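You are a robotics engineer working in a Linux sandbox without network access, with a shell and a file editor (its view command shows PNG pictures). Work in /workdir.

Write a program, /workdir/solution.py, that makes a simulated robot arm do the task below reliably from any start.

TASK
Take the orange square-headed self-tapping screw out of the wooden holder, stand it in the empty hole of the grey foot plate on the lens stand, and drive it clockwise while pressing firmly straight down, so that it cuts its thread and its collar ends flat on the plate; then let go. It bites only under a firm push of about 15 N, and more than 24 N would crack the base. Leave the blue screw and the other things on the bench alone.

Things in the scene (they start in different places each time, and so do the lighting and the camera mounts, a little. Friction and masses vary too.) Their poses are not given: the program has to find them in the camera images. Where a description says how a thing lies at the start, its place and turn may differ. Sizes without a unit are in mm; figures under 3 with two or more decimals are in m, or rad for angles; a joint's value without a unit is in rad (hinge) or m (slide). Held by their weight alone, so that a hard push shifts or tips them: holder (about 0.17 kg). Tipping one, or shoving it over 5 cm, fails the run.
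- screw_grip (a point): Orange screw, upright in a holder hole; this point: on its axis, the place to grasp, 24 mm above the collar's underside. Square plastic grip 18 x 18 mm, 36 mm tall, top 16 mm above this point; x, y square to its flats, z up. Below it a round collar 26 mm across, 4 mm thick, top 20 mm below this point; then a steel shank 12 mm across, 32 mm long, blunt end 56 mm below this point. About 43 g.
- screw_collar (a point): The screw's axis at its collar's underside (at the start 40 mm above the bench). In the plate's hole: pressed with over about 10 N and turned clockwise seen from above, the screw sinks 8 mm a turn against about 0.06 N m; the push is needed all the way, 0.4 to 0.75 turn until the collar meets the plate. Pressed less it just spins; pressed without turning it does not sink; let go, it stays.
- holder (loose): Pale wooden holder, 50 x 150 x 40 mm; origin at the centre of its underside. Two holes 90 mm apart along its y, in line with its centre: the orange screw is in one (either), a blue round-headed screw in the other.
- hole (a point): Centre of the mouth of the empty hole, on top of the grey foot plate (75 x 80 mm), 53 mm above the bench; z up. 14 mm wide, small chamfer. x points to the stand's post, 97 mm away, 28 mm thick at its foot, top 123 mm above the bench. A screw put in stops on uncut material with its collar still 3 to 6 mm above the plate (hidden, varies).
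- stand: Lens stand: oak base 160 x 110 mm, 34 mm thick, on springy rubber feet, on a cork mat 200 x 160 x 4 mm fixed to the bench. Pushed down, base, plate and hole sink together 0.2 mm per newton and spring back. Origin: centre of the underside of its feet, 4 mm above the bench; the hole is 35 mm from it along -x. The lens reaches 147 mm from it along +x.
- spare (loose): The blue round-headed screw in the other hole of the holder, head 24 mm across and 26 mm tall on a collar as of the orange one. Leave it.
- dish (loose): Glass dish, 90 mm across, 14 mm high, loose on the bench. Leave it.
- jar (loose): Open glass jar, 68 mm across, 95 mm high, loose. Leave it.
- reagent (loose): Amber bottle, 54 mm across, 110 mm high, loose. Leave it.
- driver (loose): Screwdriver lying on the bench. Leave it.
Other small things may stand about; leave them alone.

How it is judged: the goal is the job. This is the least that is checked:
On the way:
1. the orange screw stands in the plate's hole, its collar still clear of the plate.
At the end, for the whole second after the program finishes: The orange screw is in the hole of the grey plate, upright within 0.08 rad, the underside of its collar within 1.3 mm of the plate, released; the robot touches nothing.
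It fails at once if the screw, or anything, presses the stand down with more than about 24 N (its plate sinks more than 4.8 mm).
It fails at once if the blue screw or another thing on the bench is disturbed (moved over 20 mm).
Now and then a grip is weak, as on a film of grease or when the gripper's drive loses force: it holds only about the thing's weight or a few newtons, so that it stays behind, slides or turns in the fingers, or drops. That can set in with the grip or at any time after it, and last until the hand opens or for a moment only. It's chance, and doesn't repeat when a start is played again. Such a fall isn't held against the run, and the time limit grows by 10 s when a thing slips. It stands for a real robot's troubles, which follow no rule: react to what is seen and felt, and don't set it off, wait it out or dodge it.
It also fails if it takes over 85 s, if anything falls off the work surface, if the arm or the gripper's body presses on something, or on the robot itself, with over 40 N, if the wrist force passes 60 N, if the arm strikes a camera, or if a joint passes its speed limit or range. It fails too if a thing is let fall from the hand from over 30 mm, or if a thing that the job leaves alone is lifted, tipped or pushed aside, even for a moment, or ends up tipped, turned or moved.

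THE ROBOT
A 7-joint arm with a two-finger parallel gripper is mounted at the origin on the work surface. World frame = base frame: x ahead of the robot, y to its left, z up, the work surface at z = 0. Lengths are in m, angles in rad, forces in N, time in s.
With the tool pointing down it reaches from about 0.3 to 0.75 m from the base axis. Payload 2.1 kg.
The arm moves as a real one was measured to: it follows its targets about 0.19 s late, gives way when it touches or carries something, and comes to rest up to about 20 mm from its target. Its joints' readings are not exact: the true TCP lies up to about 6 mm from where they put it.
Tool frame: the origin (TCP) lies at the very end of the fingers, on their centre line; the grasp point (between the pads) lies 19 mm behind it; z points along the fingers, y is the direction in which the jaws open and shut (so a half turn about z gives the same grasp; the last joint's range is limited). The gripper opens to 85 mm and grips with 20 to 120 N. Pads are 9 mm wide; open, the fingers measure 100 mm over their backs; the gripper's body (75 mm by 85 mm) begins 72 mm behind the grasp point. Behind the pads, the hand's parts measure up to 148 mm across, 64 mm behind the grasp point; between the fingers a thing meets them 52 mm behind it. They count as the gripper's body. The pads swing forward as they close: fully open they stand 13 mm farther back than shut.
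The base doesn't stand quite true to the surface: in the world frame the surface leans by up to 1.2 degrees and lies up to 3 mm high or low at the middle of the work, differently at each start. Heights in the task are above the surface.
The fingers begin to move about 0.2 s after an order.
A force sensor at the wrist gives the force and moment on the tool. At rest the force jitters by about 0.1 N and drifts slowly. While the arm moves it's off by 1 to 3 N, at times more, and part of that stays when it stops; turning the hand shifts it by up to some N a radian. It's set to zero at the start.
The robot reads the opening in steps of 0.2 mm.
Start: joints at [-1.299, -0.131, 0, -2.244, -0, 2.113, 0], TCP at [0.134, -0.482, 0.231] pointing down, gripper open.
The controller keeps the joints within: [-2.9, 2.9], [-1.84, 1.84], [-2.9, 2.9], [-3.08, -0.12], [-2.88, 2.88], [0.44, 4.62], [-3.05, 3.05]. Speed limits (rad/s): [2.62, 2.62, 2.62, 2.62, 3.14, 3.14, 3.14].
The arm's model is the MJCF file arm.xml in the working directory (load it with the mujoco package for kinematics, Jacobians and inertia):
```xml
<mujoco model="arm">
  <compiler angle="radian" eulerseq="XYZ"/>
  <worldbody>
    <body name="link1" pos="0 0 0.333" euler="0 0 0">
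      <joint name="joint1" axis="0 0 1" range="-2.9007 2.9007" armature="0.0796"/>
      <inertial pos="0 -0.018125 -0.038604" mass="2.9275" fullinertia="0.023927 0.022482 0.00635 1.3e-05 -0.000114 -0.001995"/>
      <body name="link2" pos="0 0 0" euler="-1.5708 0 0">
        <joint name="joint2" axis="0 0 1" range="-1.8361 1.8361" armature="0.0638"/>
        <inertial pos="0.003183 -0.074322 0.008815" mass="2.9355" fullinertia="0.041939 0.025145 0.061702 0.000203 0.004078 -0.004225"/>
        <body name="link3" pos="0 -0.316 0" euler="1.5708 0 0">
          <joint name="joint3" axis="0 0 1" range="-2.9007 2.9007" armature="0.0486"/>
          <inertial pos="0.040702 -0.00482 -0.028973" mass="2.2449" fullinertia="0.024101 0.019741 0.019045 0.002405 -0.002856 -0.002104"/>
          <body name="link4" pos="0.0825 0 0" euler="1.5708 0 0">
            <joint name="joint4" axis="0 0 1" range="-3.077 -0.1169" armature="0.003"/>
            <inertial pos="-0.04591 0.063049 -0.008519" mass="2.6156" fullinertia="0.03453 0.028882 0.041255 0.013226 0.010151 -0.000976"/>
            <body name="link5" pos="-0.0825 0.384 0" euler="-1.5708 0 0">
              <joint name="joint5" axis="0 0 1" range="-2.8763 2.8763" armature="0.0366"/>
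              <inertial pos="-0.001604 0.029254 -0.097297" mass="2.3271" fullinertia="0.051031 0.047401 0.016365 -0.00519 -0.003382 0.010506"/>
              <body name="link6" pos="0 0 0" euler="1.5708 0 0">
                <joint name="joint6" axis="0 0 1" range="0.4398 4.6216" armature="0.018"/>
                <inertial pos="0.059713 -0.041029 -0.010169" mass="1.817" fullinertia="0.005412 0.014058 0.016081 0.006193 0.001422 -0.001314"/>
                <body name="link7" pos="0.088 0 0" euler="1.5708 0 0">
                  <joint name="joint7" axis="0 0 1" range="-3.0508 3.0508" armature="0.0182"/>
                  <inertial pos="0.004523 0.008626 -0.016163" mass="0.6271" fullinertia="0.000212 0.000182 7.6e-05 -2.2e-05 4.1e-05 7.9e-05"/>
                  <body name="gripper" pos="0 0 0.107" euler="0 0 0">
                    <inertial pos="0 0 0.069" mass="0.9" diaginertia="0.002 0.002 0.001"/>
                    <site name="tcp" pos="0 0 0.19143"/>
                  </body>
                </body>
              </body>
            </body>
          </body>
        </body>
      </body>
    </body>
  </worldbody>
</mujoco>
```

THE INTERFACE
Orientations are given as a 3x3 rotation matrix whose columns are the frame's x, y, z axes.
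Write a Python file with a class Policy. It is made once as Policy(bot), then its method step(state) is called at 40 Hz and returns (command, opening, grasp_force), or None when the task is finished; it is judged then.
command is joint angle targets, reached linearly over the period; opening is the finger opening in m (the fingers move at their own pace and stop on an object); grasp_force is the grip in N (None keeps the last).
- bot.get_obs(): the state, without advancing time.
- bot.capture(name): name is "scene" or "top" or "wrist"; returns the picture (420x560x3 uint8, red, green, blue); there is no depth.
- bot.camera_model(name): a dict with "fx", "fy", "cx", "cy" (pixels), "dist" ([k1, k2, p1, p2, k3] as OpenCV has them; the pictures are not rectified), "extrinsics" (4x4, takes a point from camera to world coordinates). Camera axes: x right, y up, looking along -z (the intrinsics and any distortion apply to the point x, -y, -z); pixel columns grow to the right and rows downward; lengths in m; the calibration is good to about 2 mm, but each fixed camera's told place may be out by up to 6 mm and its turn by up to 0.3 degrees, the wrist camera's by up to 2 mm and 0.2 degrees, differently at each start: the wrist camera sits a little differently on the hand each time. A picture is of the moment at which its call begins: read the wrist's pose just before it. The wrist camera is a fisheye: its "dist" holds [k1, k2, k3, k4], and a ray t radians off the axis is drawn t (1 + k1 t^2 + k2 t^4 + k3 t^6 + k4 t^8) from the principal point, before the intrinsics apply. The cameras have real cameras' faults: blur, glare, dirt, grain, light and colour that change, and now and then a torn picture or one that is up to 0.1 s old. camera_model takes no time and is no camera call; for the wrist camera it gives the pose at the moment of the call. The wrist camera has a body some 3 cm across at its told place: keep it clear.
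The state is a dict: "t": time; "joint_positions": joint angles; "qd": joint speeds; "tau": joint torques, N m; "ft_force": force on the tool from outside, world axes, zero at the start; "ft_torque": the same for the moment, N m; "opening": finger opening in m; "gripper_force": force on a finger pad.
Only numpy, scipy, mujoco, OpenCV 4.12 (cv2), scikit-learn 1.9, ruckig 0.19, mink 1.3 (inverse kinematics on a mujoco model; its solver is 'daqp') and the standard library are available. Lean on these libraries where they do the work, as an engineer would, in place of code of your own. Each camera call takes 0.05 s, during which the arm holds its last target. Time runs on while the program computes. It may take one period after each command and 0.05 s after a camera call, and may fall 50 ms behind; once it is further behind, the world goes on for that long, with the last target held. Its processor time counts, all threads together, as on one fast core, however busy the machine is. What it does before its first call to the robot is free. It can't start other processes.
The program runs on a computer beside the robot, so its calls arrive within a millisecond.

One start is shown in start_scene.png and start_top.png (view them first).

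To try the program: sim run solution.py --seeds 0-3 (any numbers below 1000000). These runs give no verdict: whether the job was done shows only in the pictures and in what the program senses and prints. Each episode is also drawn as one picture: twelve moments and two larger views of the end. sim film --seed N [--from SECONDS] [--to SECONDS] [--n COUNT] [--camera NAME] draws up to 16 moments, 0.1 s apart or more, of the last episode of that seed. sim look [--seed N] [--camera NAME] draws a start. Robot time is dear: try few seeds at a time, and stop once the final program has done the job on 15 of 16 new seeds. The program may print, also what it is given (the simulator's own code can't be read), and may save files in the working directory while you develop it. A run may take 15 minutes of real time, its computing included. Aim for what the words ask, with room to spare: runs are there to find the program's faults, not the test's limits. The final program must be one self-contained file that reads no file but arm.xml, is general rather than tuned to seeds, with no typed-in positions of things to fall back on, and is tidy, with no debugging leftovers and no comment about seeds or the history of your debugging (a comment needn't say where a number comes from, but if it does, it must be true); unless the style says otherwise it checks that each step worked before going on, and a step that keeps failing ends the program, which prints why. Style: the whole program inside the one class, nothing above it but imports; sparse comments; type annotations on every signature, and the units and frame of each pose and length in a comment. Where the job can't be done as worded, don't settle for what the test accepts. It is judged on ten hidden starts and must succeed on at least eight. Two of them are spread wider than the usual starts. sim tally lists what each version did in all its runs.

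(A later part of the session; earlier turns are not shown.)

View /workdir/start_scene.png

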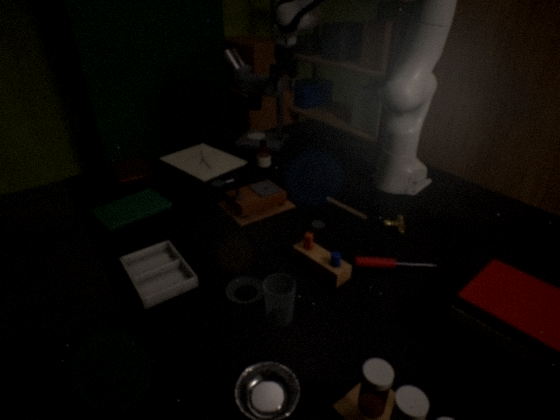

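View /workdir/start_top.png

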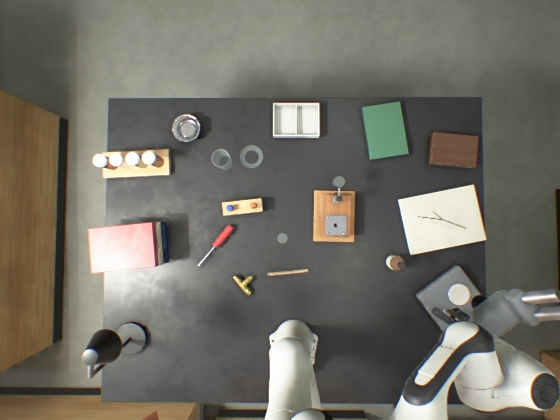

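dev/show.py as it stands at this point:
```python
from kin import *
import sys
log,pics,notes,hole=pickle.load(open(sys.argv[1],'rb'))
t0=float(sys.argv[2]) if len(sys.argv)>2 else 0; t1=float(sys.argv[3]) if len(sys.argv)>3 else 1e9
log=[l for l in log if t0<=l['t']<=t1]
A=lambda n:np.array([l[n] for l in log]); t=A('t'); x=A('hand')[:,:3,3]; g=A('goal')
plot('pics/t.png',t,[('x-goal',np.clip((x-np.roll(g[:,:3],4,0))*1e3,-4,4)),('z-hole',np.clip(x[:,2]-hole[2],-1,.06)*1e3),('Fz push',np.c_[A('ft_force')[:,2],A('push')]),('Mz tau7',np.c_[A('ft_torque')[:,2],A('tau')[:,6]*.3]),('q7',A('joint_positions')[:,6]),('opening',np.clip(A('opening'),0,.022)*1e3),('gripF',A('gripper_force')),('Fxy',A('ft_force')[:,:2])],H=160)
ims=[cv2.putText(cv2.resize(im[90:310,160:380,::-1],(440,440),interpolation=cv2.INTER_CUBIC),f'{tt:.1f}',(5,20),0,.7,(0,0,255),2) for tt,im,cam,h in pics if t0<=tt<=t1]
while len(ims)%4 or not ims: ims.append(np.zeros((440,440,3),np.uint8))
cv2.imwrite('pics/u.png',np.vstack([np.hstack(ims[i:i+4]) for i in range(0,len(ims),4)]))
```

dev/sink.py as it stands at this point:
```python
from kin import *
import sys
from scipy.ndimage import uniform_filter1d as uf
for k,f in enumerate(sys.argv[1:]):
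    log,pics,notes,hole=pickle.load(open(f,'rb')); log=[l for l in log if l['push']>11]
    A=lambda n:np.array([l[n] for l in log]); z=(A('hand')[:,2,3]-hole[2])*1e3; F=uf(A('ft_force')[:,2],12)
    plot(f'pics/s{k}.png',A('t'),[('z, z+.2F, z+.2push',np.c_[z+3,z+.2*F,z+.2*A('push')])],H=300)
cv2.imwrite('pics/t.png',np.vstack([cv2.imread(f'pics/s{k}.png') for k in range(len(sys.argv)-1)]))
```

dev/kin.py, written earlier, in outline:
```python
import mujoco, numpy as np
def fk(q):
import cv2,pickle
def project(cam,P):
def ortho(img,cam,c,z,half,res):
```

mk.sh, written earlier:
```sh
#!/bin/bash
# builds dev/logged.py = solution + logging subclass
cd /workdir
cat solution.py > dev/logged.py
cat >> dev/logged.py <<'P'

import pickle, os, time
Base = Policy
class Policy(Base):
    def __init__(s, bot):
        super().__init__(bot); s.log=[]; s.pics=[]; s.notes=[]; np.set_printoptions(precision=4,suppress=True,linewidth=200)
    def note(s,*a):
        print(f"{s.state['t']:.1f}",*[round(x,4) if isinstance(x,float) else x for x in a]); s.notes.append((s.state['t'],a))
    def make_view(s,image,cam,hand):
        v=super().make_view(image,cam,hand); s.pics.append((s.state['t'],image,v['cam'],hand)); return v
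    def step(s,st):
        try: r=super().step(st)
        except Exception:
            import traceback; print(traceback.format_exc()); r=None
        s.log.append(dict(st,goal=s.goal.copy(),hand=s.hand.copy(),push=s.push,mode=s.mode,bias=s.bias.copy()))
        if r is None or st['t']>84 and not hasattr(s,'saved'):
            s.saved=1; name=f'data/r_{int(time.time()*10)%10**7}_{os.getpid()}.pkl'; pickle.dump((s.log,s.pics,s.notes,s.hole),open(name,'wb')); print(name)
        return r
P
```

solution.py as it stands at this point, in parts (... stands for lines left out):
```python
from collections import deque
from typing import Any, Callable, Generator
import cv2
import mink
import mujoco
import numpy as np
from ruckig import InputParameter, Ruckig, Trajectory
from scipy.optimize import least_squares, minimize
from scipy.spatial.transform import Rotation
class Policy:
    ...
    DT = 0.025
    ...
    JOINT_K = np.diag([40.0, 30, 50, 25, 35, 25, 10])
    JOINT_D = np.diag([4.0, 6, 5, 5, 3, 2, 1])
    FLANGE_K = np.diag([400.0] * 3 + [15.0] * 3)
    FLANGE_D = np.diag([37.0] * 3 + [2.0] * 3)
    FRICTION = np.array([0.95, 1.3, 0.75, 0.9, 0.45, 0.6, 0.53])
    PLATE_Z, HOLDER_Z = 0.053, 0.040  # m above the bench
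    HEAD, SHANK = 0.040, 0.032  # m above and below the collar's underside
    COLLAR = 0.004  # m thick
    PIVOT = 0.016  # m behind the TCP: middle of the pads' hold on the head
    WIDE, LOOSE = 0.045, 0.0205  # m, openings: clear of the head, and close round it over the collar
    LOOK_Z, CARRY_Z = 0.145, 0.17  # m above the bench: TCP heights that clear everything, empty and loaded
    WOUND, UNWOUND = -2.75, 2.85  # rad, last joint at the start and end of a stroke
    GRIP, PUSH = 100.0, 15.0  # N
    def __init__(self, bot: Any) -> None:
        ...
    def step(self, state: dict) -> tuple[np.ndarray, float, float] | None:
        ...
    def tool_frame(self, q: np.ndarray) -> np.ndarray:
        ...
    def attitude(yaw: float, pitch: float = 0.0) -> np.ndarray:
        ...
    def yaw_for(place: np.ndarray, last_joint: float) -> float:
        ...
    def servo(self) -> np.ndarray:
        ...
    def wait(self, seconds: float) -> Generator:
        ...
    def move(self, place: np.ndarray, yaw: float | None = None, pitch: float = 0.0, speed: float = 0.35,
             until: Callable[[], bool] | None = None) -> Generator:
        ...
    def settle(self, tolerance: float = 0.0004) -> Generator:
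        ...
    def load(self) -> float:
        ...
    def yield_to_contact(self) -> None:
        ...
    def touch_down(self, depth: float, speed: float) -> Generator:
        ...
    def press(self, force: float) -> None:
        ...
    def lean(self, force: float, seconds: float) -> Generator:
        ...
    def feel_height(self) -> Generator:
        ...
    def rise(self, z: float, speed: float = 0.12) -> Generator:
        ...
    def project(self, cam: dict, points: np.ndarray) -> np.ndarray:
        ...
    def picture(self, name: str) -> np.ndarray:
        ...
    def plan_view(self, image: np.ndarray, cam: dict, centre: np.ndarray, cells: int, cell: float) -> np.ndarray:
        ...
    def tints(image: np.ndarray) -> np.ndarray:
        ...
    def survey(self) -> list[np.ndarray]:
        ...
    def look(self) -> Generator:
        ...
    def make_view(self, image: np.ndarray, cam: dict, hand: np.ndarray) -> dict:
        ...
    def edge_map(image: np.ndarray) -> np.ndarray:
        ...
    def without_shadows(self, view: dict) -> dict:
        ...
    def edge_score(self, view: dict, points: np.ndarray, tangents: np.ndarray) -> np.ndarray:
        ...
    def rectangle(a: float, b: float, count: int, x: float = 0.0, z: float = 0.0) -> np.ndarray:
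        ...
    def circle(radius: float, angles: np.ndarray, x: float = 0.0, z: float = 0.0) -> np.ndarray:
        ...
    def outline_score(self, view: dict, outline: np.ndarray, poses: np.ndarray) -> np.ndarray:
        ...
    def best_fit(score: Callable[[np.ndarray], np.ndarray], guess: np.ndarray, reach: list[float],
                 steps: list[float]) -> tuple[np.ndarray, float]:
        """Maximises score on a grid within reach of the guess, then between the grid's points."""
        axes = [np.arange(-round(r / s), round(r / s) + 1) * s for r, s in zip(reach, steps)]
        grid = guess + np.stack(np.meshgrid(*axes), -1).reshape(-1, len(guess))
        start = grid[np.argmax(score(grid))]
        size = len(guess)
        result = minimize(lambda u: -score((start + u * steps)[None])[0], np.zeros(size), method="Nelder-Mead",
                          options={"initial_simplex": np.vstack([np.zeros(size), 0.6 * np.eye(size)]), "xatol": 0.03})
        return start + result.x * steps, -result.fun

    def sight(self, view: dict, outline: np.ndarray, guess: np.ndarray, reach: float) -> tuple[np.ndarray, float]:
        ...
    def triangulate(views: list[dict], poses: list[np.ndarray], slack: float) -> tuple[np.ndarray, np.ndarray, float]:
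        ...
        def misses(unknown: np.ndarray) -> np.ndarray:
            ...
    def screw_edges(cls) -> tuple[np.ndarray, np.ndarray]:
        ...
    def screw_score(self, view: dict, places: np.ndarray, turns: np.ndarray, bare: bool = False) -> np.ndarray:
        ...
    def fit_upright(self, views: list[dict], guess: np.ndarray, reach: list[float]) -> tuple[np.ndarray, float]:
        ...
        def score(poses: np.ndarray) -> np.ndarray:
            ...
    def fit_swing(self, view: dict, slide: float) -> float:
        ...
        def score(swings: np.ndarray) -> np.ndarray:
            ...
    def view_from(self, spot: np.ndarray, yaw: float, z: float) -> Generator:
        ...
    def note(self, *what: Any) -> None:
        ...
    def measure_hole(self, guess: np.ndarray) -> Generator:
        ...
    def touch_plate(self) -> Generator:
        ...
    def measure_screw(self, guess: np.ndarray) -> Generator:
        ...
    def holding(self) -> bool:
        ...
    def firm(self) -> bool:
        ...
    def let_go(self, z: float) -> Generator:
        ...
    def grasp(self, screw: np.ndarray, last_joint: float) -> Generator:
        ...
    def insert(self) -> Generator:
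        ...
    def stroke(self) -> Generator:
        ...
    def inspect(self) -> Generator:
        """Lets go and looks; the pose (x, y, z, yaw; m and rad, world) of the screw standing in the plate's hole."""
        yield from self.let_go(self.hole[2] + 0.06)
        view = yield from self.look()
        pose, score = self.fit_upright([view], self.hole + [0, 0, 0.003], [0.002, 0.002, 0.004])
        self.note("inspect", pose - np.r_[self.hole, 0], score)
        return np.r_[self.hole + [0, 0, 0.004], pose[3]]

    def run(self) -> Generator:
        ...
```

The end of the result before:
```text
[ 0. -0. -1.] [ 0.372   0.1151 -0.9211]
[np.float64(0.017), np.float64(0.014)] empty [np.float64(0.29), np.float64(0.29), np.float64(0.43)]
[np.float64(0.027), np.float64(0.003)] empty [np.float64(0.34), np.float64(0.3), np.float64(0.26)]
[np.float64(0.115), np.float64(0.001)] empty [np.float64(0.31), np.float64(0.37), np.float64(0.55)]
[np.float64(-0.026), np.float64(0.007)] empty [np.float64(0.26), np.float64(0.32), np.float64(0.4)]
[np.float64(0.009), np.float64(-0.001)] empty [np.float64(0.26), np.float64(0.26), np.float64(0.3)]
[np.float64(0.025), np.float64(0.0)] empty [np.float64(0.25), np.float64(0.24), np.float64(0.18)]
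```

```bash
cd /workdir; python - <<'E'
s=open('solution.py').read()
s=s.replace('''np.zeros(size), method="Nelder-Mead",
''','''np.zeros(size), method="Nelder-Mead",
                          bounds=[(-2, 2)] * size,
''')
s=s.replace("self.hole + [0, 0, 0.003], [0.002, 0.002, 0.004])","self.hole + [0, 0, 0.003], [0.001, 0.001, 0.0])")
open('solution.py','w').write(s)
E
dev/mk.sh; mv data/r_* old; sim run dev/logged.py --seeds 6-13 | grep -v -E " plate | holder \[|peaks.*xx|drawn"
```

```text
seed 6: ran (44.7 s, 1.52 s of it while the program computed)
  peaks (forces smoothed over 0.04 s; joint_speed as a share of its limit): {'wrist_N': 16.66, 'joint_speed': 0.61}
  printed:
    0.0 survey (0.9047703742980957, array([ 0.4181, -0.078 ,  0.053 , -0.1309]))
    0.0 survey (0.8755071759223938, array([ 0.5086,  0.1797,  0.04  , -1.4399]))
    8.4 hole [ 0.4236 -0.0808  0.0585] [-0.0008 -0.      0.    ] 0.0004
    12.8 datum 0.0002
    17.0 seat [0.516  0.1778 0.0476] 0.0005
    18.2 screw [0.5165 0.1773 0.0475 0.5844] 0.5815
    21.3 collar True [0.0006 0.0002 0.0018]
    21.9 grasp 0.0152 98.4314 [0.0007 0.0002 0.0024]
    29.2 touch True [ 0.0007 -0.0001 -0.029 ]
    30.8 inspect [-0.0009 -0.0001  0.0031 -0.6953] 0.611
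    33.6 collar True [ 0.0005 -0.0003  0.0024]
    34.2 grasp 0.0152 100.8259 [ 0.0008 -0.0005  0.0031]
    35.0 before 0.0037
    40.2 stroke 0.0038 0.0014 True 0.1911
    41.6 gap 0.0003
    43.2 inspect [ 0.0002  0.0014  0.004  -0.1041] 0.4294
    data/r_2149296_23227.pkl
seed 7: ran (46.73 s, 1.5 s of it while the program computed)
  peaks (forces smoothed over 0.04 s; joint_speed as a share of its limit): {'wrist_N': 16.89, 'joint_speed': 0.64}
  printed:
    0.0 survey (0.8839948773384094, array([ 0.4871, -0.1912,  0.053 , -0.2618]))
    0.0 survey (0.8523337841033936, array([0.4316, 0.1025, 0.04  , 2.0944]))
    8.4 hole [ 0.4921 -0.2003  0.0514] [-0.0008 -0.001   0.    ] 0.0005
    12.8 datum 0.0017
    17.4 seat [0.4377 0.103  0.0465] 0.0006
    18.7 screw [0.4367 0.103  0.0452 0.192 ] 0.5049
    21.7 collar True [0.0007 0.0002 0.0013]
    22.3 grasp 0.0152 98.4847 [0.0011 0.0003 0.0019]
    29.4 touch True [ 0.0001 -0.     -0.0274]
    30.9 inspect [-0.0026 -0.0002  0.0037 -0.725 ] 0.5925
    34.5 collar True [0.0001 0.     0.0037]
    35.1 grasp 0.0154 96.3481 [-0.0003  0.0004  0.0043]
    35.9 before 0.0051
    42.3 stroke 0.0052 0.0006 False 2.7025
    43.7 gap -0.0001
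    45.3 inspect [ 0.0008 -0.0005  0.0034 -0.2599] 0.6101
    data/r_2149314_23230.pkl
seed 8: ran (46.34 s, 1.44 s of it while the program computed)
  peaks (forces smoothed over 0.04 s; joint_speed as a share of its limit): {'wrist_N': 16.41, 'joint_speed': 0.62}
  printed:
    0.0 survey (0.8942923545837402, array([ 0.5049, -0.0608,  0.053 ,  0.2618]))
    0.0 survey (0.8731042146682739, array([ 0.4141,  0.3119,  0.04  , -1.1781]))
    8.6 hole [ 0.5103 -0.0646  0.0541] [-0.0011 -0.0008  0.    ] 0.0002
    12.8 datum 0.0013
    17.1 seat [0.4223 0.3128 0.0444] 0.0003
    18.2 screw [0.4222 0.312  0.0435 0.0312] 0.6086
    21.8 collar True [0.0008 0.0008 0.0019]
    22.4 grasp 0.0152 100.2289 [0.0009 0.0008 0.0024]
    29.8 touch True [ 0.0001 -0.0001 -0.0278]
    31.3 inspect [-0.0011  0.0004  0.0045 -0.5142] 0.6114
    34.0 collar True [ 0.0006 -0.0004  0.0036]
    34.6 grasp 0.0152 98.0488 [ 0.0007 -0.0005  0.0042]
    35.4 before 0.005
    41.9 stroke 0.0051 0.001 True 1.2443
    43.3 gap 0.0002
    44.9 inspect [ 0.0001  0.0011  0.0028 -0.1302] 0.6275
    data/r_2149310_23229.pkl
seed 9: ran (55.56 s, 1.51 s of it while the program computed)
  peaks (forces smoothed over 0.04 s; joint_speed as a share of its limit): {'wrist_N': 15.43, 'joint_speed': 0.65}
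  printed:
    0.0 survey (0.819648802280426, array([ 0.5841, -0.1555,  0.053 ,  0.2618]))
    0.0 survey (0.7153837084770203, array([ 0.4524,  0.2195,  0.04  , -1.1781]))
    8.7 hole [ 0.5813 -0.1648  0.0547] [-0.0001  0.0006  0.    ] 0.0003
    12.9 datum 0.001
    17.4 seat [0.4486 0.213  0.0452] 0.0005
    18.5 screw [ 0.4479  0.2131  0.0419 -0.1191] 0.5114
    22.3 collar False [ 0.0007  0.0004 -0.0001]
    27.0 seat [0.4483 0.2131 0.0444] 0.0005
    28.2 screw [ 0.4484  0.2118  0.0424 -0.0229] 0.5092
    31.8 collar True [0.0007 0.0004 0.0007]
    32.4 grasp 0.0152 98.8532 [0.0011 0.0005 0.0012]
    39.7 touch True [ 0.0001  0.0001 -0.0288]
    41.2 inspect [-0.0005  0.0008  0.004  -0.6747] 0.5774
    44.1 collar True [ 0.0006 -0.0004  0.0026]
    44.7 grasp 0.0154 97.5597 [ 0.0003 -0.0004  0.003 ]
    45.5 before 0.004
    51.2 stroke 0.0041 0.0009 True 0.5173
    52.6 gap 0.0002
    54.1 inspect [ 0.0017  0.0005 -0.001   0.5205] 0.6201
    data/r_2149428_23235.pkl
seed 10: ran (57.82 s, 1.49 s of it while the program computed)
  peaks (forces smoothed over 0.04 s; joint_speed as a share of its limit): {'wrist_N': 15.85, 'joint_speed': 0.64}
  printed:
    0.0 survey (0.8569624423980713, array([ 0.521 , -0.25  ,  0.053 , -0.2618]))
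    0.0 survey (0.7648268938064575, array([0.5701, 0.1825, 0.04  , 2.0944]))
    8.5 hole [ 0.527  -0.2605  0.0526] [-0.0016 -0.002   0.    ] 0.0004
    12.8 datum 0.0026
    17.7 seat [0.5783 0.1824 0.0476] 0.0006
    19.1 screw [0.5778 0.1817 0.0459 0.4155] 0.5667
    22.1 collar True [0.0007 0.0003 0.001 ]
    22.7 grasp 0.0152 100.1848 [0.001  0.0003 0.0016]
    30.6 touch True [ 0.0004 -0.0002 -0.0283]
    32.1 inspect [-0.0014  0.0002  0.0036  0.6193] 0.6062
    34.8 collar True [ 0.0003 -0.0005  0.0031]
    35.4 grasp 0.0152 100.5866 [ 0.0004 -0.0006  0.0037]
    36.2 before 0.0045
    41.1 stroke 0.0046 0.0024 True -0.066
    42.5 gap 0.0016
    44.0 inspect [ 0.0023  0.0007 -0.001  -0.4367] 0.6393
    48.0 collar True [ 0.0004 -0.0001  0.0008]
    48.6 grasp 0.0152 98.5014 [ 0.0004 -0.0001  0.0012]
    49.4 before 0.0021
    53.4 stroke 0.0022 0.001 True 0.2009
    54.8 gap 0.0
    56.4 inspect [ 0.0018  0.0004 -0.001   0.7888] 0.636
    data/r_2150134_30514.pkl
seed 11: ran (46.28 s, 1.56 s of it while the program computed)
  peaks (forces smoothed over 0.04 s; joint_speed as a share of its limit): {'wrist_N': 16.25, 'joint_speed': 0.65}
  printed:
    0.0 survey (0.8665329813957214, array([ 0.4451, -0.25  ,  0.053 , -0.3927]))
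    0.0 survey (0.8156639337539673, array([0.464 , 0.255 , 0.04  , 1.5708]))
    8.2 hole [ 0.4528 -0.2613  0.0522] [-0.0021  0.0005  0.    ] 0.0004
    12.4 datum 0.0019
    17.5 seat [0.4806 0.2557 0.0397] 0.0004
    18.9 screw [ 0.4798  0.2557  0.038  -0.0051] 0.5832
    22.5 collar True [0.0008 0.0006 0.002 ]
    23.1 grasp 0.0152 98.82 [0.0013 0.0008 0.0026]
    30.9 touch True [ 0.0005 -0.0003 -0.0289]
    32.4 inspect [-0.0013 -0.0002  0.0035  0.558 ] 0.625
    35.1 collar True [ 0.0004 -0.0003  0.0025]
    35.7 grasp 0.0152 99.0055 [ 0.0003 -0.0002  0.003 ]
    36.5 before 0.0037
    41.8 stroke 0.0039 0.001 True 0.2694
    43.2 gap 0.0002
    44.8 inspect [-0.0003  0.0014 -0.0009 -0.7648] 0.5796
    data/r_2150010_30517.pkl
seed 12: ran (51.37 s, 1.37 s of it while the program computed)
  peaks (forces smoothed over 0.04 s; joint_speed as a share of its limit): {'wrist_N': 15.64, 'joint_speed': 0.67}
  printed:
    0.0 survey (0.8551660776138306, array([ 0.5962, -0.0465,  0.053 , -0.2618]))
    0.0 survey (0.8712655901908875, array([0.4421, 0.0311, 0.04  , 1.309 ]))
    8.7 hole [ 0.6019 -0.0537  0.0585] [ 0.0002 -0.0006  0.    ] 0.0002
    13.0 datum 0.0002
    17.1 seat [0.4499 0.0233 0.0441] 0.0004
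    18.4 screw [ 0.4489  0.024   0.0424 -0.1252] 0.5035
    21.5 collar True [0.0004 0.0001 0.0022]
    22.1 grasp 0.0152 98.1497 [0.0011 0.0001 0.0028]
    29.8 touch True [ 0.0006 -0.     -0.0276]
    31.3 inspect [-0.0019  0.0006  0.0039 -0.6656] 0.6031
    34.0 collar True [ 0.0006 -0.0003  0.004 ]
    34.6 grasp 0.0179 5.9384 [ 0.0006 -0.0003  0.0043]
    36.1 inspect [-0.0019  0.0006  0.0045  0.8073] 0.6057
    39.0 collar True [ 0.0007 -0.0003  0.004 ]
    39.6 grasp 0.0152 99.7285 [ 0.0004 -0.0004  0.0045]
    40.4 before 0.0053
    47.0 stroke 0.0054 0.0011 True 1.621
    48.4 gap 0.0003
    49.9 inspect [ 0.0003  0.0007 -0.001  -0.2658] 0.569
    data/r_2150076_30520.pkl
seed 13: ran (51.88 s, 1.5 s of it while the program computed)
  peaks (forces smoothed over 0.04 s; joint_speed as a share of its limit): {'wrist_N': 15.81, 'joint_speed': 0.64}
  printed:
    0.0 survey (0.8860080242156982, array([ 0.5826, -0.0511,  0.053 , -0.2618]))
    0.0 survey (0.8802810311317444, array([0.5764, 0.2054, 0.04  , 1.1781]))
    8.7 hole [ 0.5832 -0.061   0.0543] [-0.0002  0.0008  0.    ] 0.0003
    12.8 datum 0.0005
    17.3 seat [0.5722 0.2007 0.0459] 0.0004
    18.7 screw [ 0.5723  0.2007  0.0448 -0.0911] 0.5421
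    22.7 collar True [0.001  0.0006 0.0013]
    23.3 grasp 0.0152 100.6132 [0.0011 0.0007 0.0018]
    30.7 touch True [ 0.0002 -0.     -0.0283]
    32.2 inspect [-0.0018 -0.0001 -0.0005 -0.6385] 0.6259
    34.9 collar True [ 0.0003 -0.0003  0.0032]
    35.5 grasp 0.0175 16.9227 [ 0.0002 -0.      0.0035]
    37.0 inspect [-0.0015 -0.0001  0.001  -0.715 ] 0.6124
    40.0 collar True [ 0.0005 -0.0003  0.003 ]
    40.5 grasp 0.0154 97.7013 [ 0.0004 -0.0002  0.0037]
    41.4 before 0.0044
    47.4 stroke 0.0046 0.001 True 1.0849
    48.8 gap 0.0003
    50.4 inspect [ 0.0005 -0.0002 -0.001   0.2506] 0.6196
    data/r_2150146_31885.pkl
8 run
```

```bash
cd /workdir; python dev/show.py data/r_2150134_30514.pkl 34.9 42.5; cp pics/t.png pics/t0.png; python dev/show.py data/r_2149314_23230.pkl 34.6 43.7;  cp pics/t.png pics/t1.png; python dev/sink.py data/r_2150134* data/r_2149314* data/r_2149296* data/r_2150076*
```

View /workdir/pics/t0.png

View /workdir/pics/t1.png

View /workdir/pics/t.png

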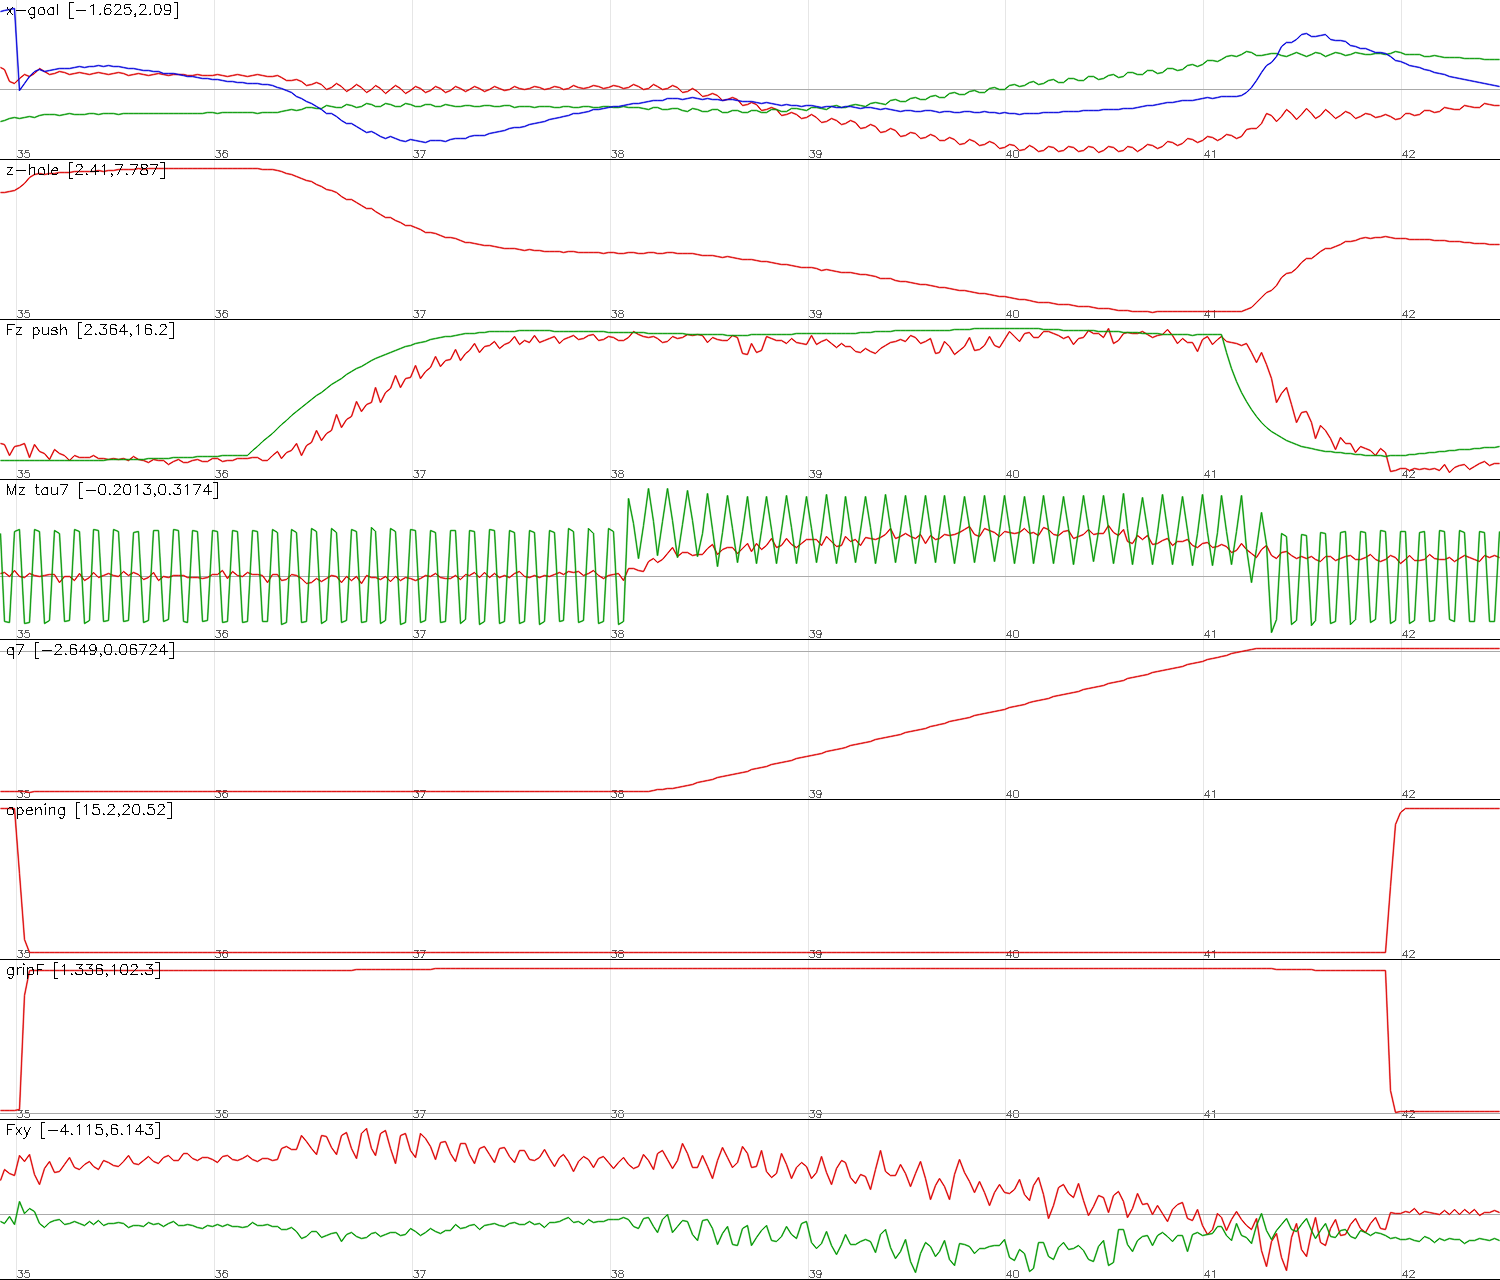

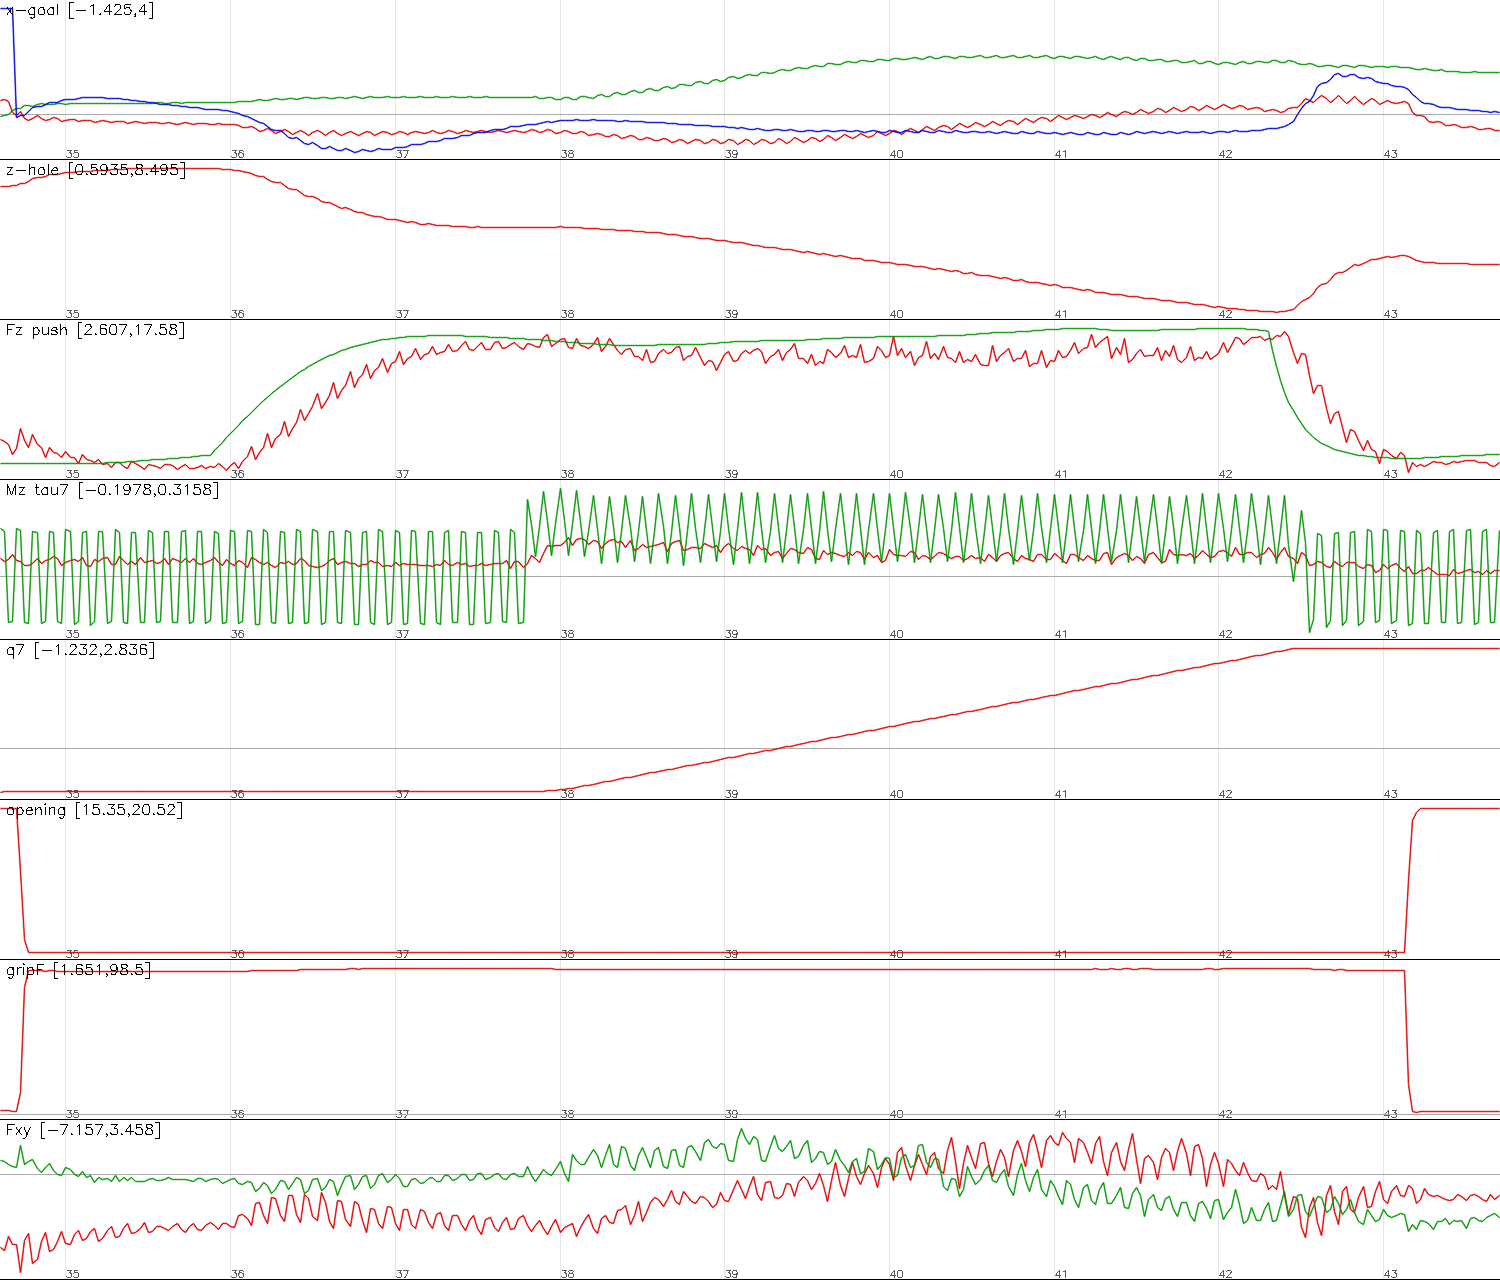

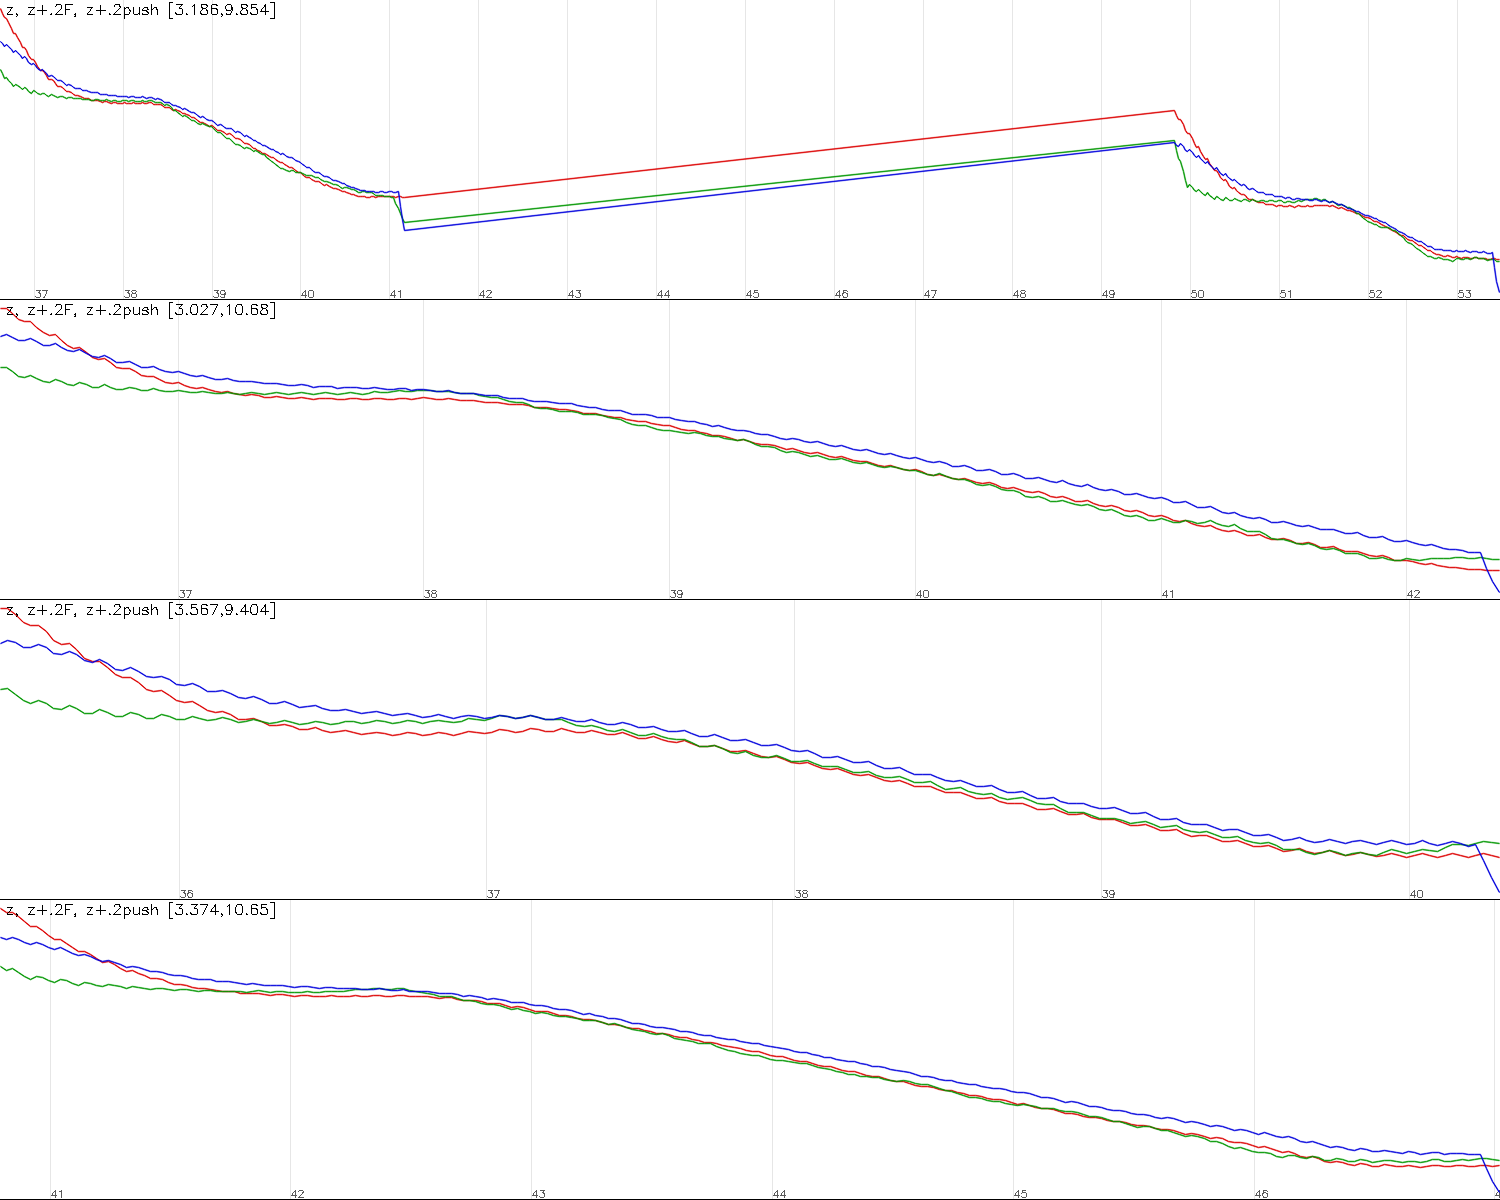

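```bash
cd /workdir; cat > dev/side.py <<'E'
from kin import *
import sys
from scipy.ndimage import uniform_filter1d as uf
for k,f in enumerate(sys.argv[1:]):
    log,pics,notes,hole=pickle.load(open(f,'rb'))
    A=lambda n:np.array([l[n] for l in log]); t=A('t'); R=A('hand')[:,:3,:3]; free=(A('push')==0)&(t>2); free[np.argmax(t>12)-20:np.argmax(t>13.5)]=0
    out=[]
    for n in ('ft_force','ft_torque'):
        Z=A(n); X=np.c_[np.ones(len(t)),R[:,0,0],R[:,1,0],A('hand')[:,:2,3]]; c=np.linalg.lstsq(X[free],Z[free],rcond=None)[0]; out.append(uf(Z-X@c,8,axis=0))
    i=np.argmax(A('push')>11)-60; s=slice(i,i+300)
    plot(f'pics/s{k}.png',t[s],[('F',out[0][s,:2]),('M',out[1][s]),('tilt',R[s,:2,2])],H=130,W=800)
I=[cv2.imread(f'pics/s{k}.png') for k in range(len(sys.argv)-1)]
cv2.imwrite('pics/t.png',np.vstack([np.hstack(I[i:i+2]) for i in range(0,len(I),2)]))
E
python dev/side.py data/r_2150134* data/r_2149314* data/r_2149296* data/r_2150076* data/r_2150010* data/r_2149310*; python dev/show.py data/r_2150134_30514.pkl 30 60 && cp pics/u.png pics/u0.png; python dev/side.py data/r_2150134* data/r_2149314* data/r_2149296* data/r_2150076* data/r_2150010* data/r_2149310*
```

View /workdir/pics/t.png

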